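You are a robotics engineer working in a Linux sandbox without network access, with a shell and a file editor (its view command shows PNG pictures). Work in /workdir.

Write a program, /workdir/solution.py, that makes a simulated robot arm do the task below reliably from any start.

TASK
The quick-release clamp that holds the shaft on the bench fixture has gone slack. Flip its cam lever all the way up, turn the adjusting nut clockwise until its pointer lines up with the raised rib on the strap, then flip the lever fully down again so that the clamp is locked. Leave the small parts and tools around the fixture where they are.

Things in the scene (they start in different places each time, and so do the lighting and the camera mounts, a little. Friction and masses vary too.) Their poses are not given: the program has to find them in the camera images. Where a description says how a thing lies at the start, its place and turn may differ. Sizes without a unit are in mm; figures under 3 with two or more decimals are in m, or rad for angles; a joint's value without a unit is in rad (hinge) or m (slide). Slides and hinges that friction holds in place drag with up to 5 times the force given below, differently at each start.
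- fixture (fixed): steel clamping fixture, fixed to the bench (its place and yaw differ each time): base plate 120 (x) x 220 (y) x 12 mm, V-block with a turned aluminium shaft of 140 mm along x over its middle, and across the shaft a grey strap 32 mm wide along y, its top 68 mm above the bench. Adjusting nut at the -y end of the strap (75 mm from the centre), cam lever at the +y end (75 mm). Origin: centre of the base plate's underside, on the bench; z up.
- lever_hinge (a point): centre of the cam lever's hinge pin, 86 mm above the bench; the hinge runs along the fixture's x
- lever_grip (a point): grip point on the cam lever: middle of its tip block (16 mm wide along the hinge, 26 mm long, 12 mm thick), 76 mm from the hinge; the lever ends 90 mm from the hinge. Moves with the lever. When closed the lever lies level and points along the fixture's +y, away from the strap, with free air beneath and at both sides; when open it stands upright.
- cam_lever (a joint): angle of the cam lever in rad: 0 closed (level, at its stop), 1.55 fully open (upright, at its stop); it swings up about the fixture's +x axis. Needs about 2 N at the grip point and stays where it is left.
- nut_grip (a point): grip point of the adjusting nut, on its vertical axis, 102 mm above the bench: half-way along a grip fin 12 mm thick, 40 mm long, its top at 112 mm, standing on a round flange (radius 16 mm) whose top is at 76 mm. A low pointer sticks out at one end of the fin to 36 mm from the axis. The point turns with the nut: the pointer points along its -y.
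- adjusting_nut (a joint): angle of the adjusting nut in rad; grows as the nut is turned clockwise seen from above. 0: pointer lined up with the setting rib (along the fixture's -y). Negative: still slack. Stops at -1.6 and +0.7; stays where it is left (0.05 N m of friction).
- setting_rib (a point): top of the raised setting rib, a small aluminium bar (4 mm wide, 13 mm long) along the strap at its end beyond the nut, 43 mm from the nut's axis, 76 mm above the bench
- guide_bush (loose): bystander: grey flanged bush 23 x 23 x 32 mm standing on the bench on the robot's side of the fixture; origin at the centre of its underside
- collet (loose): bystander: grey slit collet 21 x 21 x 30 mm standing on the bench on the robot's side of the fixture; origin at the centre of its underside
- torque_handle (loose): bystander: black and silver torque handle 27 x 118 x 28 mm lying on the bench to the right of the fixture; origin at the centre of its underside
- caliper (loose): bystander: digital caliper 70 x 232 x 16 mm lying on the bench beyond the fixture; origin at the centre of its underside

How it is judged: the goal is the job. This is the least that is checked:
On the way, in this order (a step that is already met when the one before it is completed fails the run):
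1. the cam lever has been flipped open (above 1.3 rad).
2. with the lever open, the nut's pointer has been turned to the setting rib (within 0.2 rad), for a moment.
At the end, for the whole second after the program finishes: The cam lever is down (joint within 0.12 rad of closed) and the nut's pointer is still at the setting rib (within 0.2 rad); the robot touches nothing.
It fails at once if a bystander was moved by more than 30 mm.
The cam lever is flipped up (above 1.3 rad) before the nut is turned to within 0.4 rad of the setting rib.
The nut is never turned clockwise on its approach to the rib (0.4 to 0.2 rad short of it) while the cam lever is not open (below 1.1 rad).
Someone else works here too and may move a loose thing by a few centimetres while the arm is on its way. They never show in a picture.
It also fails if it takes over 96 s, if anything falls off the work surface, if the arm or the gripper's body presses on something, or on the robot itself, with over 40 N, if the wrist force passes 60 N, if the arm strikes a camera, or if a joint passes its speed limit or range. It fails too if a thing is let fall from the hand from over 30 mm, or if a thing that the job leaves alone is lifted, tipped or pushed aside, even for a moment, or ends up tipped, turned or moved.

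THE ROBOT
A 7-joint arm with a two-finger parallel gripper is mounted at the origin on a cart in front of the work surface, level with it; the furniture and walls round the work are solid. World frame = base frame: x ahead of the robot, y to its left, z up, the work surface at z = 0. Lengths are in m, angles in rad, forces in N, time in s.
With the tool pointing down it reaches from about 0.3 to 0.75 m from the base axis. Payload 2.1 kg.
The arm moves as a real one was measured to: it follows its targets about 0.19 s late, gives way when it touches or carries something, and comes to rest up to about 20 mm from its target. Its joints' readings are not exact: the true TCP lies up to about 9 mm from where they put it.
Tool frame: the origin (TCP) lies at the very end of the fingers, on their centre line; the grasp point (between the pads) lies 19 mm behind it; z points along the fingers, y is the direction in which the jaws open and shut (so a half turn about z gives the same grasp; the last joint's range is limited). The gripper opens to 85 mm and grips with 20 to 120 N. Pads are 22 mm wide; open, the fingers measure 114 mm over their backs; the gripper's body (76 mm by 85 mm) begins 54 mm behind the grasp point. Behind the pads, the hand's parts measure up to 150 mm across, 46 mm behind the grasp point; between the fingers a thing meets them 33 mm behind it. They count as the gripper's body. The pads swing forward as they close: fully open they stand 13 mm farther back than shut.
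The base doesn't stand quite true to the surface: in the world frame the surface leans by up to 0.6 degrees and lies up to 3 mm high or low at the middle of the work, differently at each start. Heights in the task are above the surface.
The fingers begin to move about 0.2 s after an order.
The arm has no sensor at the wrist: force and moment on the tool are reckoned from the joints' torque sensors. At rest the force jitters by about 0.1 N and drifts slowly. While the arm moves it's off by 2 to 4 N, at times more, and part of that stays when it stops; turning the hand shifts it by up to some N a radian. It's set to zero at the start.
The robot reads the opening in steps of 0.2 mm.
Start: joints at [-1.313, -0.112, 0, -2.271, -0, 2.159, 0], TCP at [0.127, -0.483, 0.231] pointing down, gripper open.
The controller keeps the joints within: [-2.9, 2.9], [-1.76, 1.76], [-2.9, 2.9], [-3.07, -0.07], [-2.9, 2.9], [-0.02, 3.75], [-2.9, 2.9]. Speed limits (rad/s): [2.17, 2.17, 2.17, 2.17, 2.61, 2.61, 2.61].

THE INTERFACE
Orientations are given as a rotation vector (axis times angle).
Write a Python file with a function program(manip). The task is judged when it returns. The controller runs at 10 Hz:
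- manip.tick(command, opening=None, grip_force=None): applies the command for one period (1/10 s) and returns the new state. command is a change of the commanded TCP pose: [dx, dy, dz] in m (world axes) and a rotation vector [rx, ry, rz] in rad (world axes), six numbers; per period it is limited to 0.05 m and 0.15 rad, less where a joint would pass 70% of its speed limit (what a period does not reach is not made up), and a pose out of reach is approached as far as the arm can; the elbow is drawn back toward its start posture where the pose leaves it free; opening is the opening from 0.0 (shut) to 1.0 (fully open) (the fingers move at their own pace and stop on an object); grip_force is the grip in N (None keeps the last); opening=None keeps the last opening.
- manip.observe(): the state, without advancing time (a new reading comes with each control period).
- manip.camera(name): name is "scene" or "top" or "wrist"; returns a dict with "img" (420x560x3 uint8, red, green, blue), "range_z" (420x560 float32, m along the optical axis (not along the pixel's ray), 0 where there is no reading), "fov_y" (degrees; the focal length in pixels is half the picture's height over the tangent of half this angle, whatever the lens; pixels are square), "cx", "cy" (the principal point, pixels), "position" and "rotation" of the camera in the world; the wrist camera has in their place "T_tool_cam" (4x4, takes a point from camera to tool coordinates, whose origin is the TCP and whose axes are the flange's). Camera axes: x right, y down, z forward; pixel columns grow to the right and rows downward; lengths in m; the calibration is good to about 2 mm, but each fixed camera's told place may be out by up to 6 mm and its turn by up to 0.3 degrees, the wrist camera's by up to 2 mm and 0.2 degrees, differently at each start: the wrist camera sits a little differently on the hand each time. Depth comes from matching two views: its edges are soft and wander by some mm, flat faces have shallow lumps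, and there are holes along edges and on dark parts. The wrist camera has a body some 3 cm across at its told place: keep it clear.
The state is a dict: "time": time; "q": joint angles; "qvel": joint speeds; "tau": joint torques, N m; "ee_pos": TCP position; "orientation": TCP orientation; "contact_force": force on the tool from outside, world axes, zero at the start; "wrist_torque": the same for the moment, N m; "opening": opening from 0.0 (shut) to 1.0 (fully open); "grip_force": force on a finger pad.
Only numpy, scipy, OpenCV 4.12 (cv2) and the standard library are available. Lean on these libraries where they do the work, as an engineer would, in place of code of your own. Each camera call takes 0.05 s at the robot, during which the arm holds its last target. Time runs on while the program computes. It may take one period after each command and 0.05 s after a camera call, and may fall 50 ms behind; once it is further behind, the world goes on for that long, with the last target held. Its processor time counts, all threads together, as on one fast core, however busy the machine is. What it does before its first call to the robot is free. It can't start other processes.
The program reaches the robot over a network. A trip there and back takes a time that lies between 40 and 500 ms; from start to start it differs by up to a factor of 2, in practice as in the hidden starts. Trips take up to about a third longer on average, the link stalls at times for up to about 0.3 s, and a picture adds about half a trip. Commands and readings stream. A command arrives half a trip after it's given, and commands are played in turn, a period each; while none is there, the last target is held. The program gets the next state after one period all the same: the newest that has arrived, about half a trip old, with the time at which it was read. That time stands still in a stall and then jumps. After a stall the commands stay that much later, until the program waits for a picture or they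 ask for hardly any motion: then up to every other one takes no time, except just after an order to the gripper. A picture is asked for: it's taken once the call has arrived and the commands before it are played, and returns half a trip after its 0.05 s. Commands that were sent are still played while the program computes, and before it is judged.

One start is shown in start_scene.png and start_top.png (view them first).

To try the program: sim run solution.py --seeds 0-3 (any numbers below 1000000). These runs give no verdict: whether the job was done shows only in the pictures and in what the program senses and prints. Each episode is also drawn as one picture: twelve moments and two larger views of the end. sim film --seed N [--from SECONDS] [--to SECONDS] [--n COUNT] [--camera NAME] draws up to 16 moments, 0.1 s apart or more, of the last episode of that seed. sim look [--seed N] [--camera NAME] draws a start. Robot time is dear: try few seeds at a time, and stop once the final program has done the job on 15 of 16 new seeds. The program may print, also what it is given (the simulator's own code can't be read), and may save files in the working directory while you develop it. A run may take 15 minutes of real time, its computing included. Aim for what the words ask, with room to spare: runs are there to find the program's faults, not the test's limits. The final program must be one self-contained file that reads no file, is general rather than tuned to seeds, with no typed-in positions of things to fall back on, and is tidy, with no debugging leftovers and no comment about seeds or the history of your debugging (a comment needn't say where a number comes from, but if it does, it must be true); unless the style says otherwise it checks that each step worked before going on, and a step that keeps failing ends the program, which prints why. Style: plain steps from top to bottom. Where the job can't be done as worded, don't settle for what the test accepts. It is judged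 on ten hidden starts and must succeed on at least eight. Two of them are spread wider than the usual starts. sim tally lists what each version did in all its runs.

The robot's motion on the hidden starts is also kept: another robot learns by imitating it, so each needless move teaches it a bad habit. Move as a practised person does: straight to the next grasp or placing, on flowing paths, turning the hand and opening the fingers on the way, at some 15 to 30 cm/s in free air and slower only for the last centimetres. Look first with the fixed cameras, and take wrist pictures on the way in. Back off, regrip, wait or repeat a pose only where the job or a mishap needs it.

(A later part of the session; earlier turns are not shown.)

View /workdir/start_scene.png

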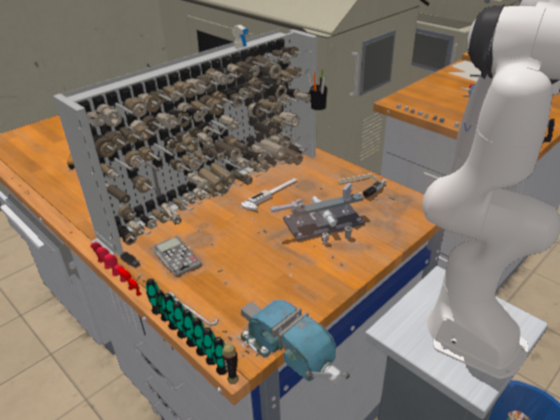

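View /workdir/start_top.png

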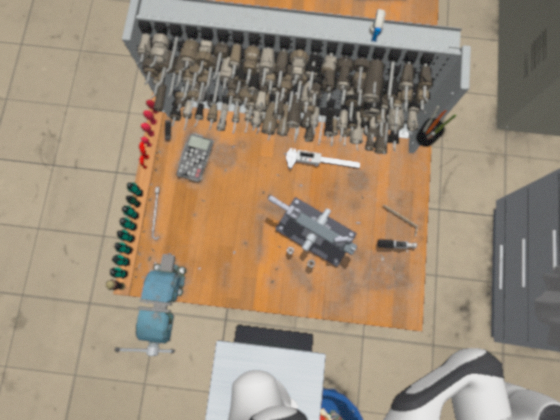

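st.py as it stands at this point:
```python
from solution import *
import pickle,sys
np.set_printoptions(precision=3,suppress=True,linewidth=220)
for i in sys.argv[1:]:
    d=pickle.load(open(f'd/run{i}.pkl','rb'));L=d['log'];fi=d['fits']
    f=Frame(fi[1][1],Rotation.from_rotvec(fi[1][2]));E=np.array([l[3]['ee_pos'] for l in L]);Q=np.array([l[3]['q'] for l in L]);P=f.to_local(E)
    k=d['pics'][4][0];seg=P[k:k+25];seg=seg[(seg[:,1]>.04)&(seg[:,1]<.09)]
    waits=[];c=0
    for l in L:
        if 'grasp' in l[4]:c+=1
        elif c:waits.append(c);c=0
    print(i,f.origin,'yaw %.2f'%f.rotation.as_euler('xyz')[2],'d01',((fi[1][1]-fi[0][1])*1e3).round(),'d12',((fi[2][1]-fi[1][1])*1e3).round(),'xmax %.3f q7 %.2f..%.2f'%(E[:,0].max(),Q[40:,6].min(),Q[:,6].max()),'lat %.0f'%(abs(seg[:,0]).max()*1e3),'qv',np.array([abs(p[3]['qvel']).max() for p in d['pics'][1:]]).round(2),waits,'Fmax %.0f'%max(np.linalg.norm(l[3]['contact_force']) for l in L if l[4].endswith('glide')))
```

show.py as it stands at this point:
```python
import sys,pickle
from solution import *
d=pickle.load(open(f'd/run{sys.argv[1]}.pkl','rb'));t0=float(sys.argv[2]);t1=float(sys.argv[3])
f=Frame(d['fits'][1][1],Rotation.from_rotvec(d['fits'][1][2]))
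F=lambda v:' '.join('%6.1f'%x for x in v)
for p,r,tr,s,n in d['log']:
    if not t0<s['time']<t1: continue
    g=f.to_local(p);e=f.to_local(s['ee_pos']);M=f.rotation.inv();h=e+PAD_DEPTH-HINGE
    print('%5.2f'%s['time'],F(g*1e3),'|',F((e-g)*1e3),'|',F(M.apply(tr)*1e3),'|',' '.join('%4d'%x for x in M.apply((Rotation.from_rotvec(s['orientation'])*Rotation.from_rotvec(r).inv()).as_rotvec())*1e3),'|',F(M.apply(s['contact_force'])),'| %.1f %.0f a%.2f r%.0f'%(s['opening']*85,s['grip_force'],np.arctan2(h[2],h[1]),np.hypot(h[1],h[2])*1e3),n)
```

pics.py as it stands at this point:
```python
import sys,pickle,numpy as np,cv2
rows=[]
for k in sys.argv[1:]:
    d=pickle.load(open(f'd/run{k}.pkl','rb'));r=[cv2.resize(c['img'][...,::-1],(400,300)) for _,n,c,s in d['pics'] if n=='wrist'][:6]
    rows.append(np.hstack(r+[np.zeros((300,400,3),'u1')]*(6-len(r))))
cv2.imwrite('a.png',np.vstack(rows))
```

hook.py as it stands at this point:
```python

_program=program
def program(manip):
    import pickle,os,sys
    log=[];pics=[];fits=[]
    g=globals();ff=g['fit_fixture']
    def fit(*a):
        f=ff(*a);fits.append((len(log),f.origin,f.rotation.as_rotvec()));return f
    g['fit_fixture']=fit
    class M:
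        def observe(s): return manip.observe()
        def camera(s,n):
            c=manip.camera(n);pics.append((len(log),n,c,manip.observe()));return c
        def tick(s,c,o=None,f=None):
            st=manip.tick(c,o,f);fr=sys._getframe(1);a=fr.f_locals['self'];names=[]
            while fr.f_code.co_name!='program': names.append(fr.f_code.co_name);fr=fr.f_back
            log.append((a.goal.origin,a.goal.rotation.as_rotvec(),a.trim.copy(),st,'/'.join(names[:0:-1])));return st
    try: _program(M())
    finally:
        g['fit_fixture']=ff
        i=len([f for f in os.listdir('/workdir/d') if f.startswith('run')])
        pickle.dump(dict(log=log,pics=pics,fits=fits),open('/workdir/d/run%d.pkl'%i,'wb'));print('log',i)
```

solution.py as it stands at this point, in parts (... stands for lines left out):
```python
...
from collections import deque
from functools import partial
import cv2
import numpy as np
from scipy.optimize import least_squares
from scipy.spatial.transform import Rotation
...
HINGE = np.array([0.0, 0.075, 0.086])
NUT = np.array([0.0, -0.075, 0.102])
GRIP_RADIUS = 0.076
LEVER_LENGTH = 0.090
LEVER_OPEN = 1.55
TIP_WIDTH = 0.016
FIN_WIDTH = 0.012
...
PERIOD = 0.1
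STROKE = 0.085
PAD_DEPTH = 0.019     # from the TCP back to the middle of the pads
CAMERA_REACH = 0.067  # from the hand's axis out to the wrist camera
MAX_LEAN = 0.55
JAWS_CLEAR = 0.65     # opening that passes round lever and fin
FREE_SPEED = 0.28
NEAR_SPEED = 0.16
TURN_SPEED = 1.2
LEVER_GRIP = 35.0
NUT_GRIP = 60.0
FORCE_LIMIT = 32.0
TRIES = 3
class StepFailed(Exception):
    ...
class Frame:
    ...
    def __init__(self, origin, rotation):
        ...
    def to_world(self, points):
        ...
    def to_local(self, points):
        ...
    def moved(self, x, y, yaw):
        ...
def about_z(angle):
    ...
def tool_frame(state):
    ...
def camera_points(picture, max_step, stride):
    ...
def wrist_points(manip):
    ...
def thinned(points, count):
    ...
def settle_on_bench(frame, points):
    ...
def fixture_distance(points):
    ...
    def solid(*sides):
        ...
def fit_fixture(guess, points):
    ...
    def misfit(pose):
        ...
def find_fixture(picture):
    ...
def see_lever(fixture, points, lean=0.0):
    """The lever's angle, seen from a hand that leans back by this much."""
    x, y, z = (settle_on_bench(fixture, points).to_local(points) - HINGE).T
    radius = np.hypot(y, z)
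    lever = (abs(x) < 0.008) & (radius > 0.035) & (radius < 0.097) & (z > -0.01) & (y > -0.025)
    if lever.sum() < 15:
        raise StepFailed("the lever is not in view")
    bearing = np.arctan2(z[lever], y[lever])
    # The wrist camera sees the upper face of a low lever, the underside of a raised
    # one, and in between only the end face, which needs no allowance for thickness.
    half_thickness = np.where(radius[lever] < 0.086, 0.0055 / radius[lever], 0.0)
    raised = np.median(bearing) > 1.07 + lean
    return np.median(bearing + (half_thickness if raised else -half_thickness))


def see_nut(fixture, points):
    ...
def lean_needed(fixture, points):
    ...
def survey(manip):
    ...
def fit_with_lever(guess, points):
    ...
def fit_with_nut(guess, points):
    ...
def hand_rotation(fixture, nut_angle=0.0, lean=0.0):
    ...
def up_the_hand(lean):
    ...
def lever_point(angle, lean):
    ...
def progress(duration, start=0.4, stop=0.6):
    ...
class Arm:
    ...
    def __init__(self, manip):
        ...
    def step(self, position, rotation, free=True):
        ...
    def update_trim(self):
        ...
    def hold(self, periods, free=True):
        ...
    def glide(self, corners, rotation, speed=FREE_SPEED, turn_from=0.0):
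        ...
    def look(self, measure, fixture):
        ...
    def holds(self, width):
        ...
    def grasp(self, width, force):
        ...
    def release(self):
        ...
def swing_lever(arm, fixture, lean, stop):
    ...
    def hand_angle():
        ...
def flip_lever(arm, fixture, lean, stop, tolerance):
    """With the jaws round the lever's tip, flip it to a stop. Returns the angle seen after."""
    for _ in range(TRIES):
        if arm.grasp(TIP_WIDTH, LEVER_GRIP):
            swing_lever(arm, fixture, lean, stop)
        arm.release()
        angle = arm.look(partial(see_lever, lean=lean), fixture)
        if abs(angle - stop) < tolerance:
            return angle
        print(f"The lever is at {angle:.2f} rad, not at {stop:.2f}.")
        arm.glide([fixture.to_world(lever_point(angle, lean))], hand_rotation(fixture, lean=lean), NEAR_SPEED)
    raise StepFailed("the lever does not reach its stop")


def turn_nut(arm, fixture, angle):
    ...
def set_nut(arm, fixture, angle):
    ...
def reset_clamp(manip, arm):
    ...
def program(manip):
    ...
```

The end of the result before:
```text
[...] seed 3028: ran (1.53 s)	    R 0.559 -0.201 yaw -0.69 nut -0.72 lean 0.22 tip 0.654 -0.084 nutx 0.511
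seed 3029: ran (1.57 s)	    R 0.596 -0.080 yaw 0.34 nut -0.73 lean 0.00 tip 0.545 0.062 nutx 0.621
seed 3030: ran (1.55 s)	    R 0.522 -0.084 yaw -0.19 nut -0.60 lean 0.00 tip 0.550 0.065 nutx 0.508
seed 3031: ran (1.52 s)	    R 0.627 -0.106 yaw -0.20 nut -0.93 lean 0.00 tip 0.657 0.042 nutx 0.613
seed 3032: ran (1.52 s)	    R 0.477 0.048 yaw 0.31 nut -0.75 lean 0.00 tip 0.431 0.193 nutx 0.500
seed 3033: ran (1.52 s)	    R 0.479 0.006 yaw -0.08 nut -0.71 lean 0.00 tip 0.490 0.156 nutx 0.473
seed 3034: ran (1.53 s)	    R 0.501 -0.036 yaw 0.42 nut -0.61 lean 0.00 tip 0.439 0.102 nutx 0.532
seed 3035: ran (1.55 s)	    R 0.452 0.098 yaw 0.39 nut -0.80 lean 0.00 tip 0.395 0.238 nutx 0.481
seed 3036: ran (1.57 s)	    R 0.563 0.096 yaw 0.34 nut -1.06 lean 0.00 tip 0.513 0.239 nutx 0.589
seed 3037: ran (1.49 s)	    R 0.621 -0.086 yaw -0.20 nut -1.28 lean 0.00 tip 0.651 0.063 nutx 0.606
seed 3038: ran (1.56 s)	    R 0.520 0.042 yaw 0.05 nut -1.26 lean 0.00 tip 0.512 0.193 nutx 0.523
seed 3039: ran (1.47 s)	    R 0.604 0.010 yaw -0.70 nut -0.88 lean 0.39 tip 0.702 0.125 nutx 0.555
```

```bash
cd /workdir; mk(){ cat solution.py hook.py | sed 's/^    try: _program(M())/    try:\n        _program(M())\n        for _ in range(10): s=manip.tick([0]*6)\n        print("end",s["ee_pos"].round(3),s["contact_force"].round(1),(s["ee_pos"]-log[-1][0]-log[-1][2]).round(3))/' > dev.py; }; mk; for s in 2008 3039 3028 3012; do sim run dev.py --seeds $s | grep -v -E 'drawn|^1 run'; done; python3 st.py 16 17 18 19; python3 show.py 16 4 10 | sed 's/reset_clamp.//'| awk 'NR%2';python3 show.py 16 16 30 | sed 's/reset_clamp.//' | awk 'NR%2'; python3 pics.py 16 17 18 19
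```

View /workdir/a.png

```text
seed 2008: ran (26.89 s, 0.07 s of it while the program computed)
  peaks (forces smoothed over 0.04 s; joint_speed as a share of its limit): {'wrist_N': 25.8, 'joint_speed': 0.41}
  printed:
    Lever up at 1.62 rad.
    Nut set, 0.00 rad from the rib.
    Lever down at 0.00 rad: the clamp is locked.
    end [0.641 0.051 0.131] [-0.9 -1.7  2.2] [ 0.003  0.001 -0.006]
    log 16
seed 3039: ran (26.18 s, 0.08 s of it while the program computed)
  peaks (forces smoothed over 0.04 s; joint_speed as a share of its limit): {'wrist_N': 21.6, 'joint_speed': 0.43}
  printed:
    Lever up at 1.58 rad.
    Nut set, -0.00 rad from the rib.
    Lever down at 0.01 rad: the clamp is locked.
    end [0.642 0.11  0.133] [-1.5 -1.1  0.2] [ 0.001  0.001 -0.007]
    log 17
seed 3028: ran (24.92 s, 0.07 s of it while the program computed)
  peaks (forces smoothed over 0.04 s; joint_speed as a share of its limit): {'wrist_N': 21.24, 'joint_speed': 0.41}
  printed:
    Lever up at 1.55 rad.
    Nut set, -0.00 rad from the rib.
    Lever down at 0.00 rad: the clamp is locked.
    end [ 0.601 -0.085  0.141] [0.1 1.5 1.7] [-0.    -0.002 -0.005]
    log 18
seed 3012: ran (24.0 s, 0.08 s of it while the program computed)
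  peaks (forces smoothed over 0.04 s; joint_speed as a share of its limit): {'wrist_N': 24.69, 'joint_speed': 0.55}
  printed:
    Lever up at 1.54 rad.
    Nut set, -0.01 rad from the rib.
    Lever down at 0.00 rad: the clamp is locked.
    end [ 0.448 -0.     0.146] [-0.5  0.8  1. ] [ 0.001 -0.003 -0.004]
    log 19
16 [ 0.61  -0.036 -0.   ] yaw -0.80 d01 [12. -1.  1.] d12 [-2. -0.  2.] xmax 0.726 q7 1.04..2.48 lat 7 qv [0.12 0.06 0.04 0.03 0.02] [13, 15, 14] Fmax 6
17 [0.617 0.014 0.   ] yaw -0.71 d01 [13.  4.  5.] d12 [-5. -0.  1.] xmax 0.723 q7 1.32..2.50 lat 7 qv [0.16 0.05 0.06 0.04 0.01] [16, 14, 13] Fmax 5
18 [ 0.567 -0.204  0.006] yaw -0.71 d01 [ 8. -2.  7.] d12 [-4. -1.  1.] xmax 0.673 q7 0.84..2.09 lat 8 qv [0.12 0.03 0.03 0.02 0.01] [11, 10, 15] Fmax 5
19 [ 0.425 -0.136  0.006] yaw -0.53 d01 [ 7. -1. -4.] d12 [-3. -2.  0.] xmax 0.504 q7 0.95..2.17 lat 4 qv [0.18 0.04 0.04 0.01 0.02] [10, 9, 15] Fmax 4
 4.06   -6.1   78.6  156.3 |    2.3   -8.0   -1.8 |    1.3    1.1    3.3 |  -22   -5   17 |   -0.7   -2.9   -0.3 | 55.3 0 a1.41 r89 glide
 4.27   -3.5  100.3  142.8 |    0.7  -29.3   12.3 |   -0.4    2.0    4.3 | -138   -4   19 |   -0.1   -4.0    0.3 | 55.3 0 a1.40 r89 glide
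 4.46   -1.4  123.4  122.2 |   -4.5  -41.1   33.0 |   -0.5    2.2    5.2 | -241   10    9 |   -0.8   -3.3    1.3 | 55.3 0 a1.28 r92 glide
 4.66   -0.3  143.3   98.7 |   -4.9  -32.7   46.4 |    0.4   -0.4    0.8 | -255   10    8 |   -0.6   -3.4    1.1 | 55.3 0 a0.96 r95 glide
 4.87   -0.0  156.5   79.8 |   -2.9  -24.3   39.2 |    1.6   -3.3   -1.6 | -222    9    9 |    0.4   -3.5   -0.1 | 55.3 0 a0.60 r92 glide
 5.07   -0.0  160.7   73.0 |   -1.4  -15.9   17.1 |    1.7   -2.9    0.3 | -134    8    8 |   -0.2   -2.4    0.7 | 55.3 0 a0.25 r92 glide
 5.27    0.0  160.9   72.7 |   -0.1  -10.4   -3.8 |    1.9    1.3    3.3 |  -57   11    5 |    0.0   -3.7   -0.8 | 55.3 0 a0.02 r95 flip_lever/grasp/hold
 5.47    0.0  160.9   72.7 |    0.7   -7.9   -7.7 |    1.2    5.5    6.2 |  -34   14    2 |    0.8   -4.3    1.3 | 55.3 0 a-0.02 r97 flip_lever/grasp/hold
 5.66    0.0  160.9   72.7 |   -1.0   -3.7   -4.7 |    1.6    6.8    8.2 |  -27   15    3 |   -0.5   -3.6   -0.7 | 55.3 0 a0.01 r101 flip_lever/grasp/hold
 5.86    0.0  160.9   72.7 |   -1.3    0.7   -1.7 |    2.2    6.0    8.4 |  -21   15    2 |   -1.0   -2.9   -0.7 | 55.3 0 a0.04 r106 flip_lever/grasp/hold
 6.07    0.0  160.9   72.7 |   -1.3    3.1    0.1 |    2.8    4.2    7.9 |  -16   16    0 |   -0.1   -3.5   -0.4 | 55.3 0 a0.05 r108 flip_lever/grasp/hold
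 6.27    0.0  160.9   72.7 |   -1.1    3.1    0.2 |    2.8    4.2    7.9 |  -14   17    0 |    0.3   -3.3   -0.3 | 35.8 0 a0.06 r108 flip_lever/grasp/hold
 6.47    0.0  160.9   72.7 |   -3.0    3.0   -0.6 |    2.8    4.2    7.9 |  -14   20    4 |   -0.5   -5.9    1.1 | 15.3 40 a0.05 r108 flip_lever/grasp/hold
 6.67    0.0  156.3   95.8 |   -3.0    7.6  -23.7 |    2.8    4.2    7.9 |  -13   20    4 |   -0.9   -5.1    1.3 | 15.3 40 a0.05 r108 flip_lever/swing_lever
 6.86   -0.0  145.3  117.4 |   -2.7   18.6  -43.3 |    2.8    4.2    7.9 |  -11   19    3 |   -2.0   -4.2   -5.5 | 15.3 39 a0.07 r108 flip_lever/swing_lever
 6.99    0.0  131.7  137.6 |   -2.6   32.0  -59.9 |    2.8    4.2    7.9 |   -9   20    3 |   -2.2   -1.5  -10.0 | 15.3 38 a0.10 r108 flip_lever/swing_lever
 7.27    0.0  118.1  157.8 |   -1.9   39.2  -55.8 |    2.8    4.2    7.9 |   -7   21    5 |   -4.4   -1.6   -8.6 | 15.3 37 a0.33 r107 flip_lever/swing_lever
 7.47   -0.0   98.2  161.8 |   -1.5   50.9  -45.1 |    2.8    4.2    7.9 |  -11   16    5 |   -2.1    0.5   -8.5 | 15.3 36 a0.49 r106 flip_lever/swing_lever
 7.67   -0.0   87.2  164.8 |   -1.1   49.8  -34.4 |    2.8    4.2    7.9 |  -12   20    8 |   -3.4   -0.1  -10.4 | 15.3 36 a0.66 r103 flip_lever/swing_lever
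 7.87   -0.0   76.0  159.0 |   -0.8   44.0  -16.8 |    2.8    4.2    7.9 |   -9   19   12 |   -3.6    2.8   -9.1 | 15.3 36 a0.87 r99 flip_lever/swing_lever
 8.05    0.0   66.7  152.0 |   -0.6   41.4   -4.6 |    2.8    4.2    7.9 |   -8   16   11 |   -2.6    2.8  -11.0 | 15.3 36 a1.00 r96 flip_lever/swing_lever
 8.26   -0.0   59.7  148.8 |   -0.5   40.6    0.6 |    2.8    4.2    7.9 |   -1   13   10 |   -1.3    5.2   -6.6 | 15.3 36 a1.08 r94 flip_lever/swing_lever
 8.46    0.0   53.1  146.6 |   -0.5   41.6    3.8 |    2.8    4.2    7.9 |    7   12   10 |   -1.6    5.8   -3.0 | 15.3 36 a1.14 r92 flip_lever/swing_lever
 8.67    0.0   46.7  146.6 |   -0.4   43.0    4.3 |    2.8    4.2    7.9 |   13   10    9 |   -2.3    6.5   -2.7 | 15.3 36 a1.19 r90 flip_lever/swing_lever
 8.86    0.0   40.4  146.7 |   -0.3   44.6    4.5 |    2.8    4.2    7.9 |   15    8    8 |   -3.3    6.3   -1.0 | 15.3 36 a1.24 r89 flip_lever/swing_lever
 9.07    0.0   34.0  144.9 |   -0.3   49.4    6.4 |    2.8    4.2    7.9 |   22    8    8 |   -1.0   15.1   -4.9 | 15.3 35 a1.26 r89 flip_lever/swing_lever
 9.27    0.0   27.6  144.7 |   -0.2   55.6    6.6 |    2.8    4.2    7.9 |   29    8    8 |   -1.7   17.0   -3.2 | 15.3 35 a1.26 r89 flip_lever/swing_lever
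 9.46   -0.2   83.2  151.3 |    0.0   -0.2   -0.0 |    2.8    4.2    7.9 |    5    0    0 |   -0.9   19.9   -3.7 | 15.3 35 a1.26 r88 flip_lever/release
 9.67   -0.2   83.2  151.3 |   -0.0   -0.3   -0.0 |    2.8    4.2    7.9 |   10   -1    0 |    0.1   20.6   -4.1 | 15.3 35 a1.26 r88 flip_lever/release
16.09    0.6  -76.2   88.7 |   -0.7   -1.5   -0.4 |    6.8    4.7   -0.8 |  -14   16  401 |   -8.1   -7.5    7.2 | 10.9 66 a2.98 r135 set_nut/turn_nut
16.29    0.6  -76.2   88.7 |   -1.3   -1.7   -0.4 |    6.8    4.7   -0.8 |  -16   17  292 |   -7.8   -7.8    9.7 | 10.9 66 a2.98 r136 set_nut/turn_nut
16.48    0.6  -76.2   88.7 |   -1.8   -1.8   -0.3 |    6.8    4.7   -0.8 |  -18   18  138 |   -7.8   -8.6    9.5 | 10.9 66 a2.98 r136 set_nut/turn_nut
16.69    0.6  -76.2   88.7 |   -2.1   -1.8   -0.3 |    6.8    4.7   -0.8 |  -19   18   48 |   -9.8   -6.8    8.9 | 10.9 66 a2.98 r136 set_nut/turn_nut/hold
16.88   -1.5  -78.0   88.3 |   -0.0   -0.0    0.0 |    6.8    4.7   -0.8 |    0    0  -18 |   -9.4   -6.8    8.7 | 10.9 66 a2.98 r136 set_nut/release
17.09   -1.5  -78.0   88.3 |   -0.3   -0.1    0.0 |    6.8    4.7   -0.8 |   -1    0  -18 |   -4.8   -4.3    3.7 | 10.9 65 a2.98 r136 set_nut/release
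17.57   -1.3  -75.1   93.7 |    2.0   -1.5   -7.8 |    5.7    3.4    0.8 |  -22    1  -16 |   -2.0   -1.8    0.6 | 55.3 0 a3.00 r134 glide
17.77   -0.8  -55.3  115.2 |    1.8  -20.8  -28.9 |    4.8    2.8    1.7 | -115    3   -7 |   -2.1   -2.0    0.4 | 55.3 0 a3.00 r133 glide
17.97   -0.4  -23.8  131.5 |    2.2  -45.6  -40.2 |    3.6    1.7    2.4 | -206    8    4 |   -0.6   -4.8   -1.7 | 55.3 0 a2.95 r128 glide
18.18   -0.1   10.7  140.3 |    1.7  -55.3  -27.8 |    2.8   -0.5    3.9 | -219   19    9 |    1.3   -3.7    0.0 | 55.3 0 a2.72 r110 glide
18.38   -0.0   45.7  144.5 |   -0.3  -58.5  -12.4 |    2.5    0.1    4.9 | -213   20   12 |   -0.5   -3.3    0.7 | 55.3 0 a2.38 r95 glide
18.57   -0.0   72.0  145.6 |   -4.1  -52.4   -2.0 |    3.9   -0.2    3.7 | -181   19   13 |   -0.0   -1.9    0.5 | 55.3 0 a2.01 r85 glide
18.77   -0.0   81.2  145.7 |   -7.5  -31.5    4.4 |    7.2    0.3    0.7 | -105   16   10 |    0.1   -3.5   -0.9 | 55.3 0 a1.65 r83 glide
18.97   -0.0   81.5  145.7 |   -6.2  -13.3    1.9 |   10.2    0.9   -0.7 |  -47   15    7 |   -0.1   -2.6    0.5 | 55.3 0 a1.42 r82 flip_lever/grasp/hold
19.18   -0.0   81.5  145.7 |   -1.0   -7.5   -3.4 |   10.6    0.5    1.0 |  -30   18    5 |   -0.4   -2.3   -0.1 | 55.3 0 a1.34 r77 flip_lever/grasp/hold
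19.38   -0.0   81.5  145.7 |    3.4   -6.9   -4.3 |    8.6    4.7    3.5 |  -28   17    2 |    0.8   -3.3    0.2 | 55.3 0 a1.32 r77 flip_lever/grasp/hold
19.57   -0.0   81.5  145.7 |    4.0   -4.5   -2.0 |    6.4    6.8    4.5 |  -24   14    3 |    0.5   -3.5   -0.2 | 55.3 0 a1.30 r80 flip_lever/grasp/hold
19.77   -0.0   81.5  145.7 |    2.0   -0.6   -0.2 |    5.6    6.6    4.1 |  -20   13    9 |    2.2   -4.3   -1.7 | 55.3 0 a1.26 r82 flip_lever/grasp/hold
19.98   -0.0   81.5  145.7 |    0.3    1.1    0.1 |    5.7    6.1    3.9 |  -19   14   12 |    1.6   -3.2   -1.0 | 49.4 0 a1.24 r83 flip_lever/grasp/hold
20.18   -0.0   81.5  145.7 |    0.2    1.3    0.1 |    5.7    6.1    3.9 |  -19   14   12 |    1.6   -3.5   -1.0 | 19.7 0 a1.24 r83 flip_lever/grasp/hold
20.37    0.0   95.8  145.0 |   -0.7  -12.1    1.0 |    5.7    6.1    3.9 |  -18   14   14 |   -3.1   -7.1    1.6 | 15.3 40 a1.23 r84 flip_lever/swing_lever
20.57   -0.0  118.9  137.8 |   -0.8  -35.1    8.3 |    5.7    6.1    3.9 |  -18   14   14 |   -2.1   -8.5    0.7 | 15.3 40 a1.23 r84 flip_lever/swing_lever
20.77   -0.0  140.5  126.7 |   -1.0  -53.2   19.1 |    5.7    6.1    3.9 |  -25   11   17 |   -2.1  -11.4    3.4 | 15.3 40 a1.19 r85 flip_lever/swing_lever
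20.98    0.0  159.7  111.3 |   -1.2  -54.2   31.1 |    5.7    6.1    3.9 |  -27    7   18 |   -2.0  -11.9    4.3 | 15.3 39 a0.99 r90 flip_lever/swing_lever
21.18    0.0  169.6   92.6 |   -1.5  -41.1   38.5 |    5.7    6.1    3.9 |  -27    8   18 |    0.6  -10.7    6.5 | 15.3 38 a0.72 r97 flip_lever/swing_lever
21.38    0.0  171.4   80.5 |   -2.0  -24.8   32.4 |    5.7    6.1    3.9 |  -27   11   18 |    0.2   -8.8    5.7 | 15.3 38 a0.47 r102 flip_lever/swing_lever
21.57    0.0  165.3   70.0 |   -2.5   -9.3   25.3 |    5.7    6.1    3.9 |  -27   15   17 |   -0.7   -9.2    5.9 | 15.3 39 a0.28 r104 flip_lever/swing_lever
21.77   -0.0  162.6   62.8 |   -2.7   -3.5   21.3 |    5.7    6.1    3.9 |  -27   16   11 |   -1.6   -7.7    8.3 | 15.3 39 a0.16 r105 flip_lever/swing_lever
21.98   -0.0  161.4   56.3 |   -2.6   -1.4   23.1 |    5.7    6.1    3.9 |  -22   17    4 |   -2.8   -7.3    9.2 | 15.3 39 a0.12 r105 flip_lever/swing_lever
22.16    0.0  160.9   49.9 |   -2.7   -0.5   25.8 |    5.7    6.1    3.9 |  -18   18    2 |   -1.6   -6.7    8.9 | 15.3 40 a0.08 r105 flip_lever/swing_lever
22.38   -0.0  160.9   43.5 |   -2.8   -0.2   27.0 |    5.7    6.1    3.9 |  -16   17    0 |   -1.8   -5.7   11.3 | 15.3 40 a0.03 r105 flip_lever/swing_lever
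22.57    0.0  160.2   37.1 |   -2.6    0.6   31.2 |    5.7    6.1    3.9 |  -14   18    0 |   -6.6  -12.1   16.3 | 15.3 41 a0.01 r105 flip_lever/swing_lever
22.77    0.0  160.2   30.7 |   -2.8    0.7   37.4 |    5.7    6.1    3.9 |  -12   20    1 |   -7.1  -13.2   19.7 | 15.3 42 a0.01 r105 flip_lever/swing_lever
22.97   -2.8  160.9   68.2 |   -0.1    0.0   -0.2 |    5.7    6.1    3.9 |    2    2    0 |   -8.5  -15.1   22.9 | 15.3 43 a0.01 r105 flip_lever/release
23.18   -2.8  160.9   68.2 |   -0.0    0.1    0.5 |    5.7    6.1    3.9 |    0    0    5 |   -5.5  -10.2    8.6 | 15.3 41 a0.02 r105 flip_lever/release
23.64   -2.9  156.4   75.3 |    1.9    6.0   -4.9 |    5.4    5.1    2.7 |   -4   -6   10 |   -1.4   -5.3   -0.5 | 55.3 0 a0.03 r106 glide
23.83   -6.2  132.7  107.6 |    5.2   29.7  -37.2 |    4.8    4.3    2.3 |   -8    0   11 |   -1.4   -5.0   -0.3 | 55.3 0 a0.03 r106 glide
24.04  -19.2  100.5  135.1 |   24.0   58.9  -59.0 |    3.6    3.6    2.1 |   -9    1    4 |   -0.5   -1.4   -2.4 | 55.3 0 a0.09 r104 glide
24.24  -32.4   81.2  141.2 |   41.5   59.5  -36.3 |   -2.2    1.6    0.1 |   -1    2  -10 |    1.2   -1.4   -0.6 | 55.3 0 a0.42 r93 glide
24.43  -34.9   78.1  141.3 |   30.9   34.2   -9.1 |   -5.1    2.9   -4.4 |    7    1  -14 |    0.9   -3.1   -0.3 | 55.3 0 a0.86 r86 glide
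```

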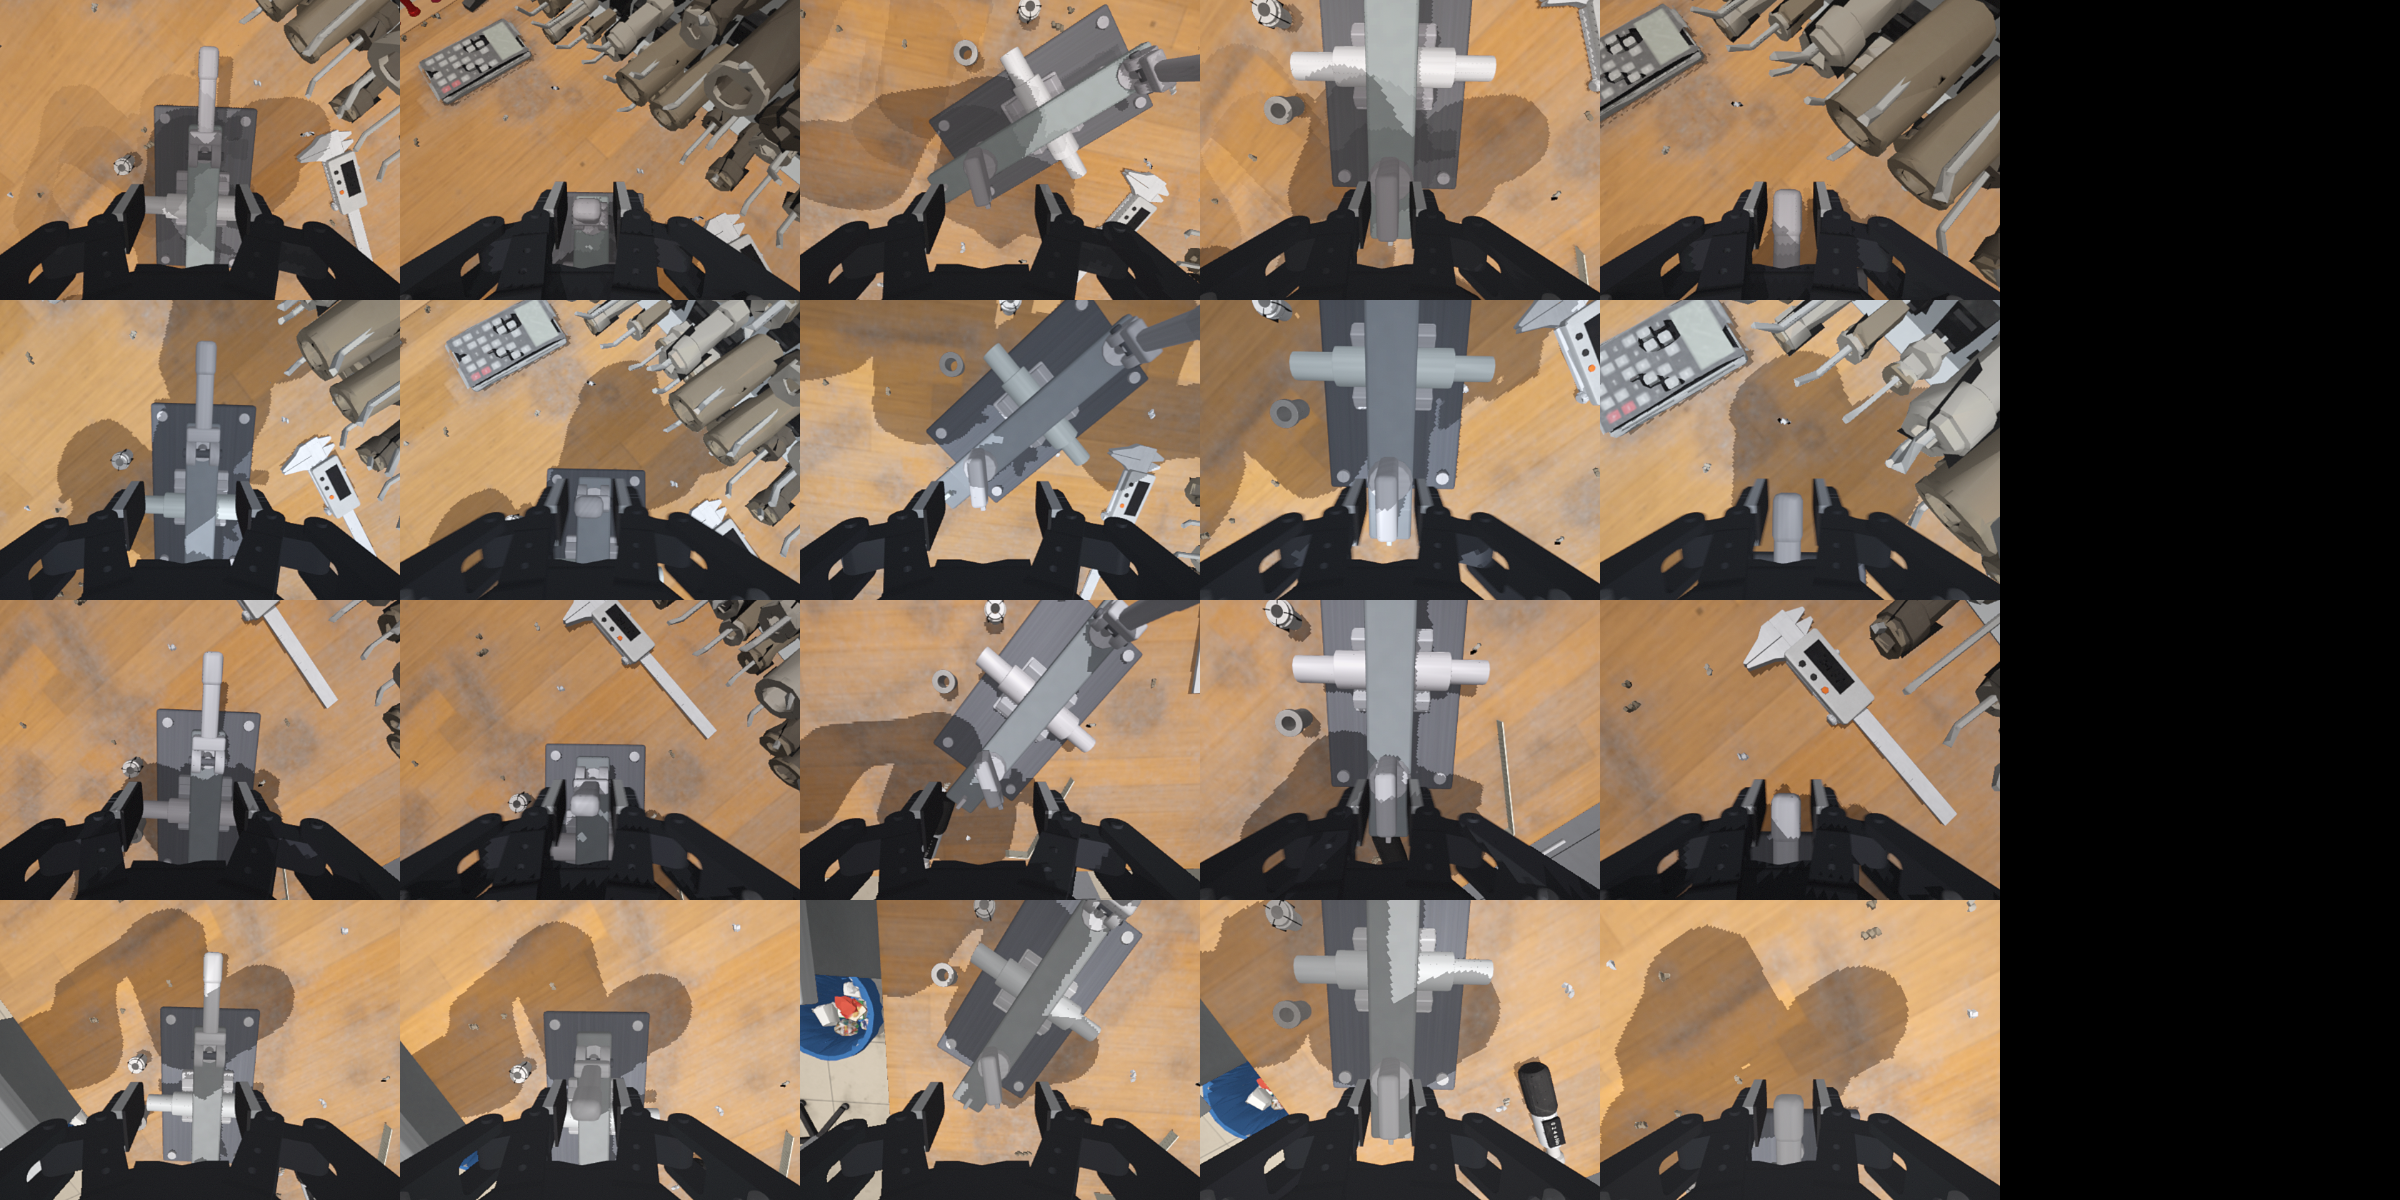

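```bash
cd /workdir; python3 - <<'E'
s=open('solution.py').read()
a="angle = arm.look(partial(see_lever, lean=lean), fixture)"
assert a in s
s=s.replace(a,"angle = np.clip(arm.look(partial(see_lever, lean=lean), fixture), 0.0, LEVER_OPEN)")
s=s.replace("    raised = np.median(bearing) > 1.07 + lean\n","    raised = np.median(bearing) > 1.07 + lean\n")
open('solution.py','w').write(s)
E
sed -n '/^def reset_clamp/,$p' solution.py; sim run solution.py --seeds 4000-4015 | grep -v -E 'drawn|printed' | sed 's/peaks (.*limit)://' | paste - - - - - | tr -s ' \t' ' '; python3 - <<'E'
import cv2,glob,numpy as np
t=[cv2.resize(cv2.imread(glob.glob(f'pics/film_*_{s}.png')[0])[675:],(800,300)) for s in range(4000,4016)]
t+=[t[0]*0]*2
cv2.imwrite('a.png',np.vstack([np.hstack(t[i:i+3]) for i in range(0,18,3)]))
E
sim tally | tail -3
```

View /workdir/a.png

```text
def reset_clamp(manip, arm):
    # 1. Find the fixture and the turn of its nut with the fixed cameras.
    fixture, nut, lean = survey(manip)

    # 2. Go to the lever, with a close look on the way in.
    arm.opening = JAWS_CLEAR
    arm.glide(fixture.to_world(np.array([[0.0, -0.05, 0.20], [0.0, 0.08, 0.16]])), hand_rotation(fixture))
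    arm.hold(1)
    fixture, lever = arm.look(fit_with_lever, fixture)
    at_lever = hand_rotation(fixture, lean=lean)
    tip = lever_point(lever, lean)
    arm.glide(fixture.to_world(np.array([tip + 0.075 * up_the_hand(lean), tip])), at_lever, NEAR_SPEED)

    # 3. Flip the lever all the way up.
    lever = flip_lever(arm, fixture, lean, LEVER_OPEN, 0.12)
    print(f"Lever up at {lever:.2f} rad.")

    # 4. Slide off the lever, turn the hand to the fin, and look again: the arm's
    #    own errors differ from pose to pose, so the nut gets a fit of its own.
    above_nut = fixture.to_world(NUT + [0.0, 0.0, 0.038])
    arm.glide([above_nut], hand_rotation(fixture, nut), turn_from=0.2)
    arm.hold(1)
    fixture_at_nut, nut = arm.look(fit_with_nut, fixture)

    # 5. Turn the nut to the rib.
    nut = set_nut(arm, fixture_at_nut, nut)
    print(f"Nut set, {nut:.2f} rad from the rib.")

    # 6. Rise off the fin, slide the jaws round the lever and flip it fully down.
    tip = lever_point(lever, lean)
    arm.glide(fixture.to_world(np.array([[0.0, -0.05, tip[2]], tip])), at_lever, 0.19)
    lever = flip_lever(arm, fixture, lean, 0.0, 0.06)
    print(f"Lever down at {lever:.2f} rad: the clamp is locked.")

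    # 7. Lift the hand off the lever and draw it back toward the robot.
    lifted = arm.goal.origin + 0.085 * fixture.rotation.apply(up_the_hand(lean))
    inward = -lifted * [1.0, 1.0, 0.0] / np.hypot(lifted[0], lifted[1])
    arm.glide([lifted, lifted + 0.05 * inward], at_lever)


def program(manip):
    arm = Arm(manip)
    try:
        reset_clamp(manip, arm)
    except StepFailed as reason:
        print(f"Stopped: {reason}.")
        arm.release()
        arm.hold(3, free=False)
seed 4000: ran (24.87 s, 0.06 s of it while the program computed) {'wrist_N': 23.96, 'joint_speed': 0.5} Lever up at 1.54 rad. Nut set, -0.00 rad from the rib. Lever down at 0.01 rad: the clamp is locked.
seed 4001: ran (23.77 s, 0.06 s of it while the program computed) {'wrist_N': 20.51, 'joint_speed': 0.48} Lever up at 1.53 rad. Nut set, 0.01 rad from the rib. Lever down at 0.01 rad: the clamp is locked.
seed 4002: ran (23.92 s, 0.07 s of it while the program computed) {'wrist_N': 20.51, 'joint_speed': 0.51} Lever up at 1.53 rad. Nut set, 0.00 rad from the rib. Lever down at 0.00 rad: the clamp is locked.
seed 4003: ran (24.15 s, 0.05 s of it while the program computed) {'wrist_N': 31.04, 'joint_speed': 0.53} Lever up at 1.55 rad. Nut set, 0.00 rad from the rib. Lever down at 0.01 rad: the clamp is locked.
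seed 4004: ran (25.13 s, 0.05 s of it while the program computed) {'wrist_N': 21.29, 'joint_speed': 0.49} Lever up at 1.53 rad. Nut set, -0.01 rad from the rib. Lever down at 0.01 rad: the clamp is locked.
seed 4005: ran (23.13 s) {'wrist_N': 26.68, 'joint_speed': 0.54} Lever up at 1.55 rad. Nut set, -0.00 rad from the rib. Lever down at 0.01 rad: the clamp is locked.
seed 4006: ran (23.02 s) {'wrist_N': 20.2, 'joint_speed': 0.53} Lever up at 1.53 rad. Nut set, -0.02 rad from the rib. Lever down at 0.00 rad: the clamp is locked.
seed 4007: ran (24.27 s, 0.07 s of it while the program computed) {'wrist_N': 23.85, 'joint_speed': 0.5} Lever up at 1.55 rad. Nut set, 0.00 rad from the rib. Lever down at 0.01 rad: the clamp is locked.
seed 4008: ran (22.87 s, 0.05 s of it while the program computed) {'wrist_N': 19.95, 'joint_speed': 0.49} Lever up at 1.54 rad. Nut set, 0.01 rad from the rib. Lever down at 0.01 rad: the clamp is locked.
seed 4009: ran (22.47 s) {'wrist_N': 25.13, 'joint_speed': 0.54} Lever up at 1.55 rad. Nut set, 0.00 rad from the rib. Lever down at 0.01 rad: the clamp is locked.
seed 4010: ran (22.99 s) {'wrist_N': 28.84, 'joint_speed': 0.55} Lever up at 1.53 rad. Nut set, 0.00 rad from the rib. Lever down at 0.01 rad: the clamp is locked.
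seed 4011: ran (23.87 s) {'wrist_N': 23.27, 'joint_speed': 0.51} Lever up at 1.54 rad. Nut set, -0.01 rad from the rib. Lever down at 0.01 rad: the clamp is locked.
seed 4012: ran (22.03 s) {'wrist_N': 21.78, 'joint_speed': 0.54} Lever up at 1.55 rad. Nut set, -0.01 rad from the rib. Lever down at 0.01 rad: the clamp is locked.
seed 4013: ran (23.45 s) {'wrist_N': 26.98, 'joint_speed': 0.51} Lever up at 1.55 rad. Nut set, -0.03 rad from the rib. Lever down at 0.01 rad: the clamp is locked.
seed 4014: ran (23.49 s, 0.05 s of it while the program computed) {'wrist_N': 20.06, 'joint_speed': 0.49} Lever up at 1.51 rad. Nut set, -0.00 rad from the rib. Lever down at 0.01 rad: the clamp is locked.
seed 4015: ran (23.33 s) {'wrist_N': 26.64, 'joint_speed': 0.54} Lever up at 1.55 rad. Nut set, -0.00 rad from the rib. Lever down at 0.01 rad: the clamp is locked.
16 run 
version 11, scan.py: 40 runs, on seeds 3000-3039; peak wrist force 0 N, highest fall 0 mm, largest shift of a thing to be left alone 0 mm
version 12, dev.py: 4 runs, on seeds 2008,3012,3028,3039; peak wrist force 26 N, highest fall 0 mm, largest shift of a thing to be left alone 0 mm
version 13, solution.py as it stands: 16 runs, on seeds 4000-4015; peak wrist force 31 N, highest fall 0 mm, largest shift of a thing to be left alone 0 mm
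```

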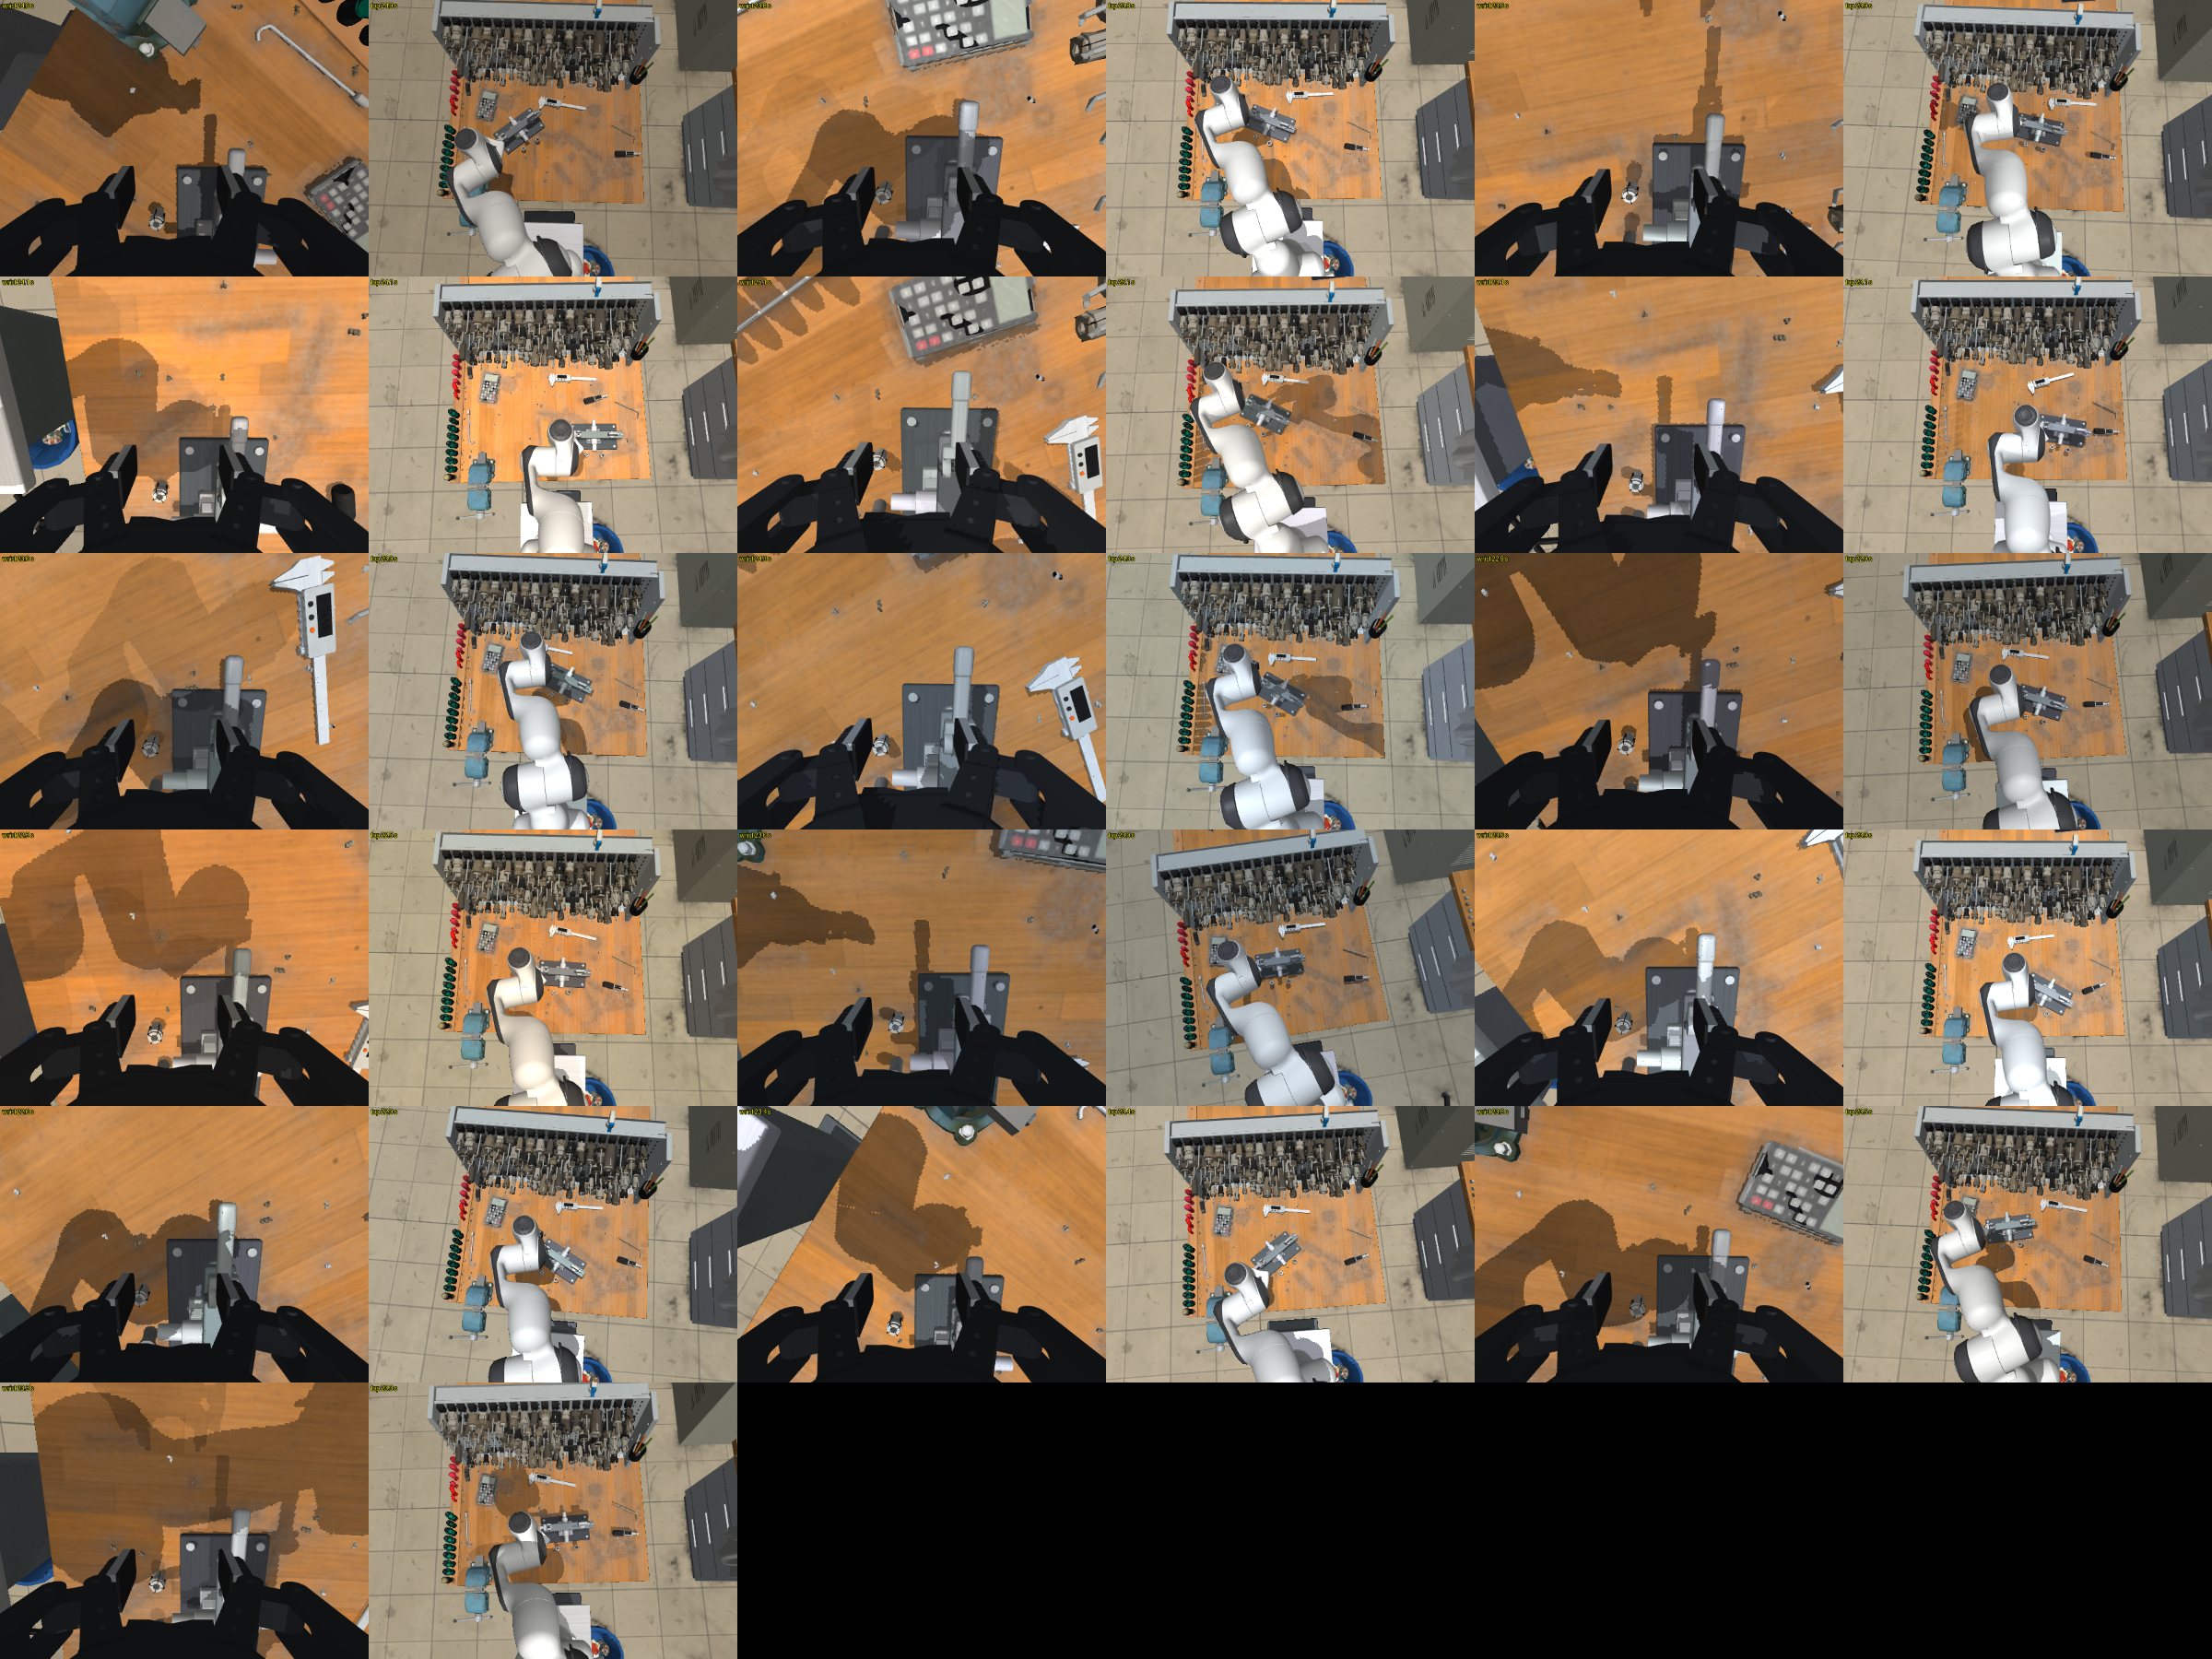

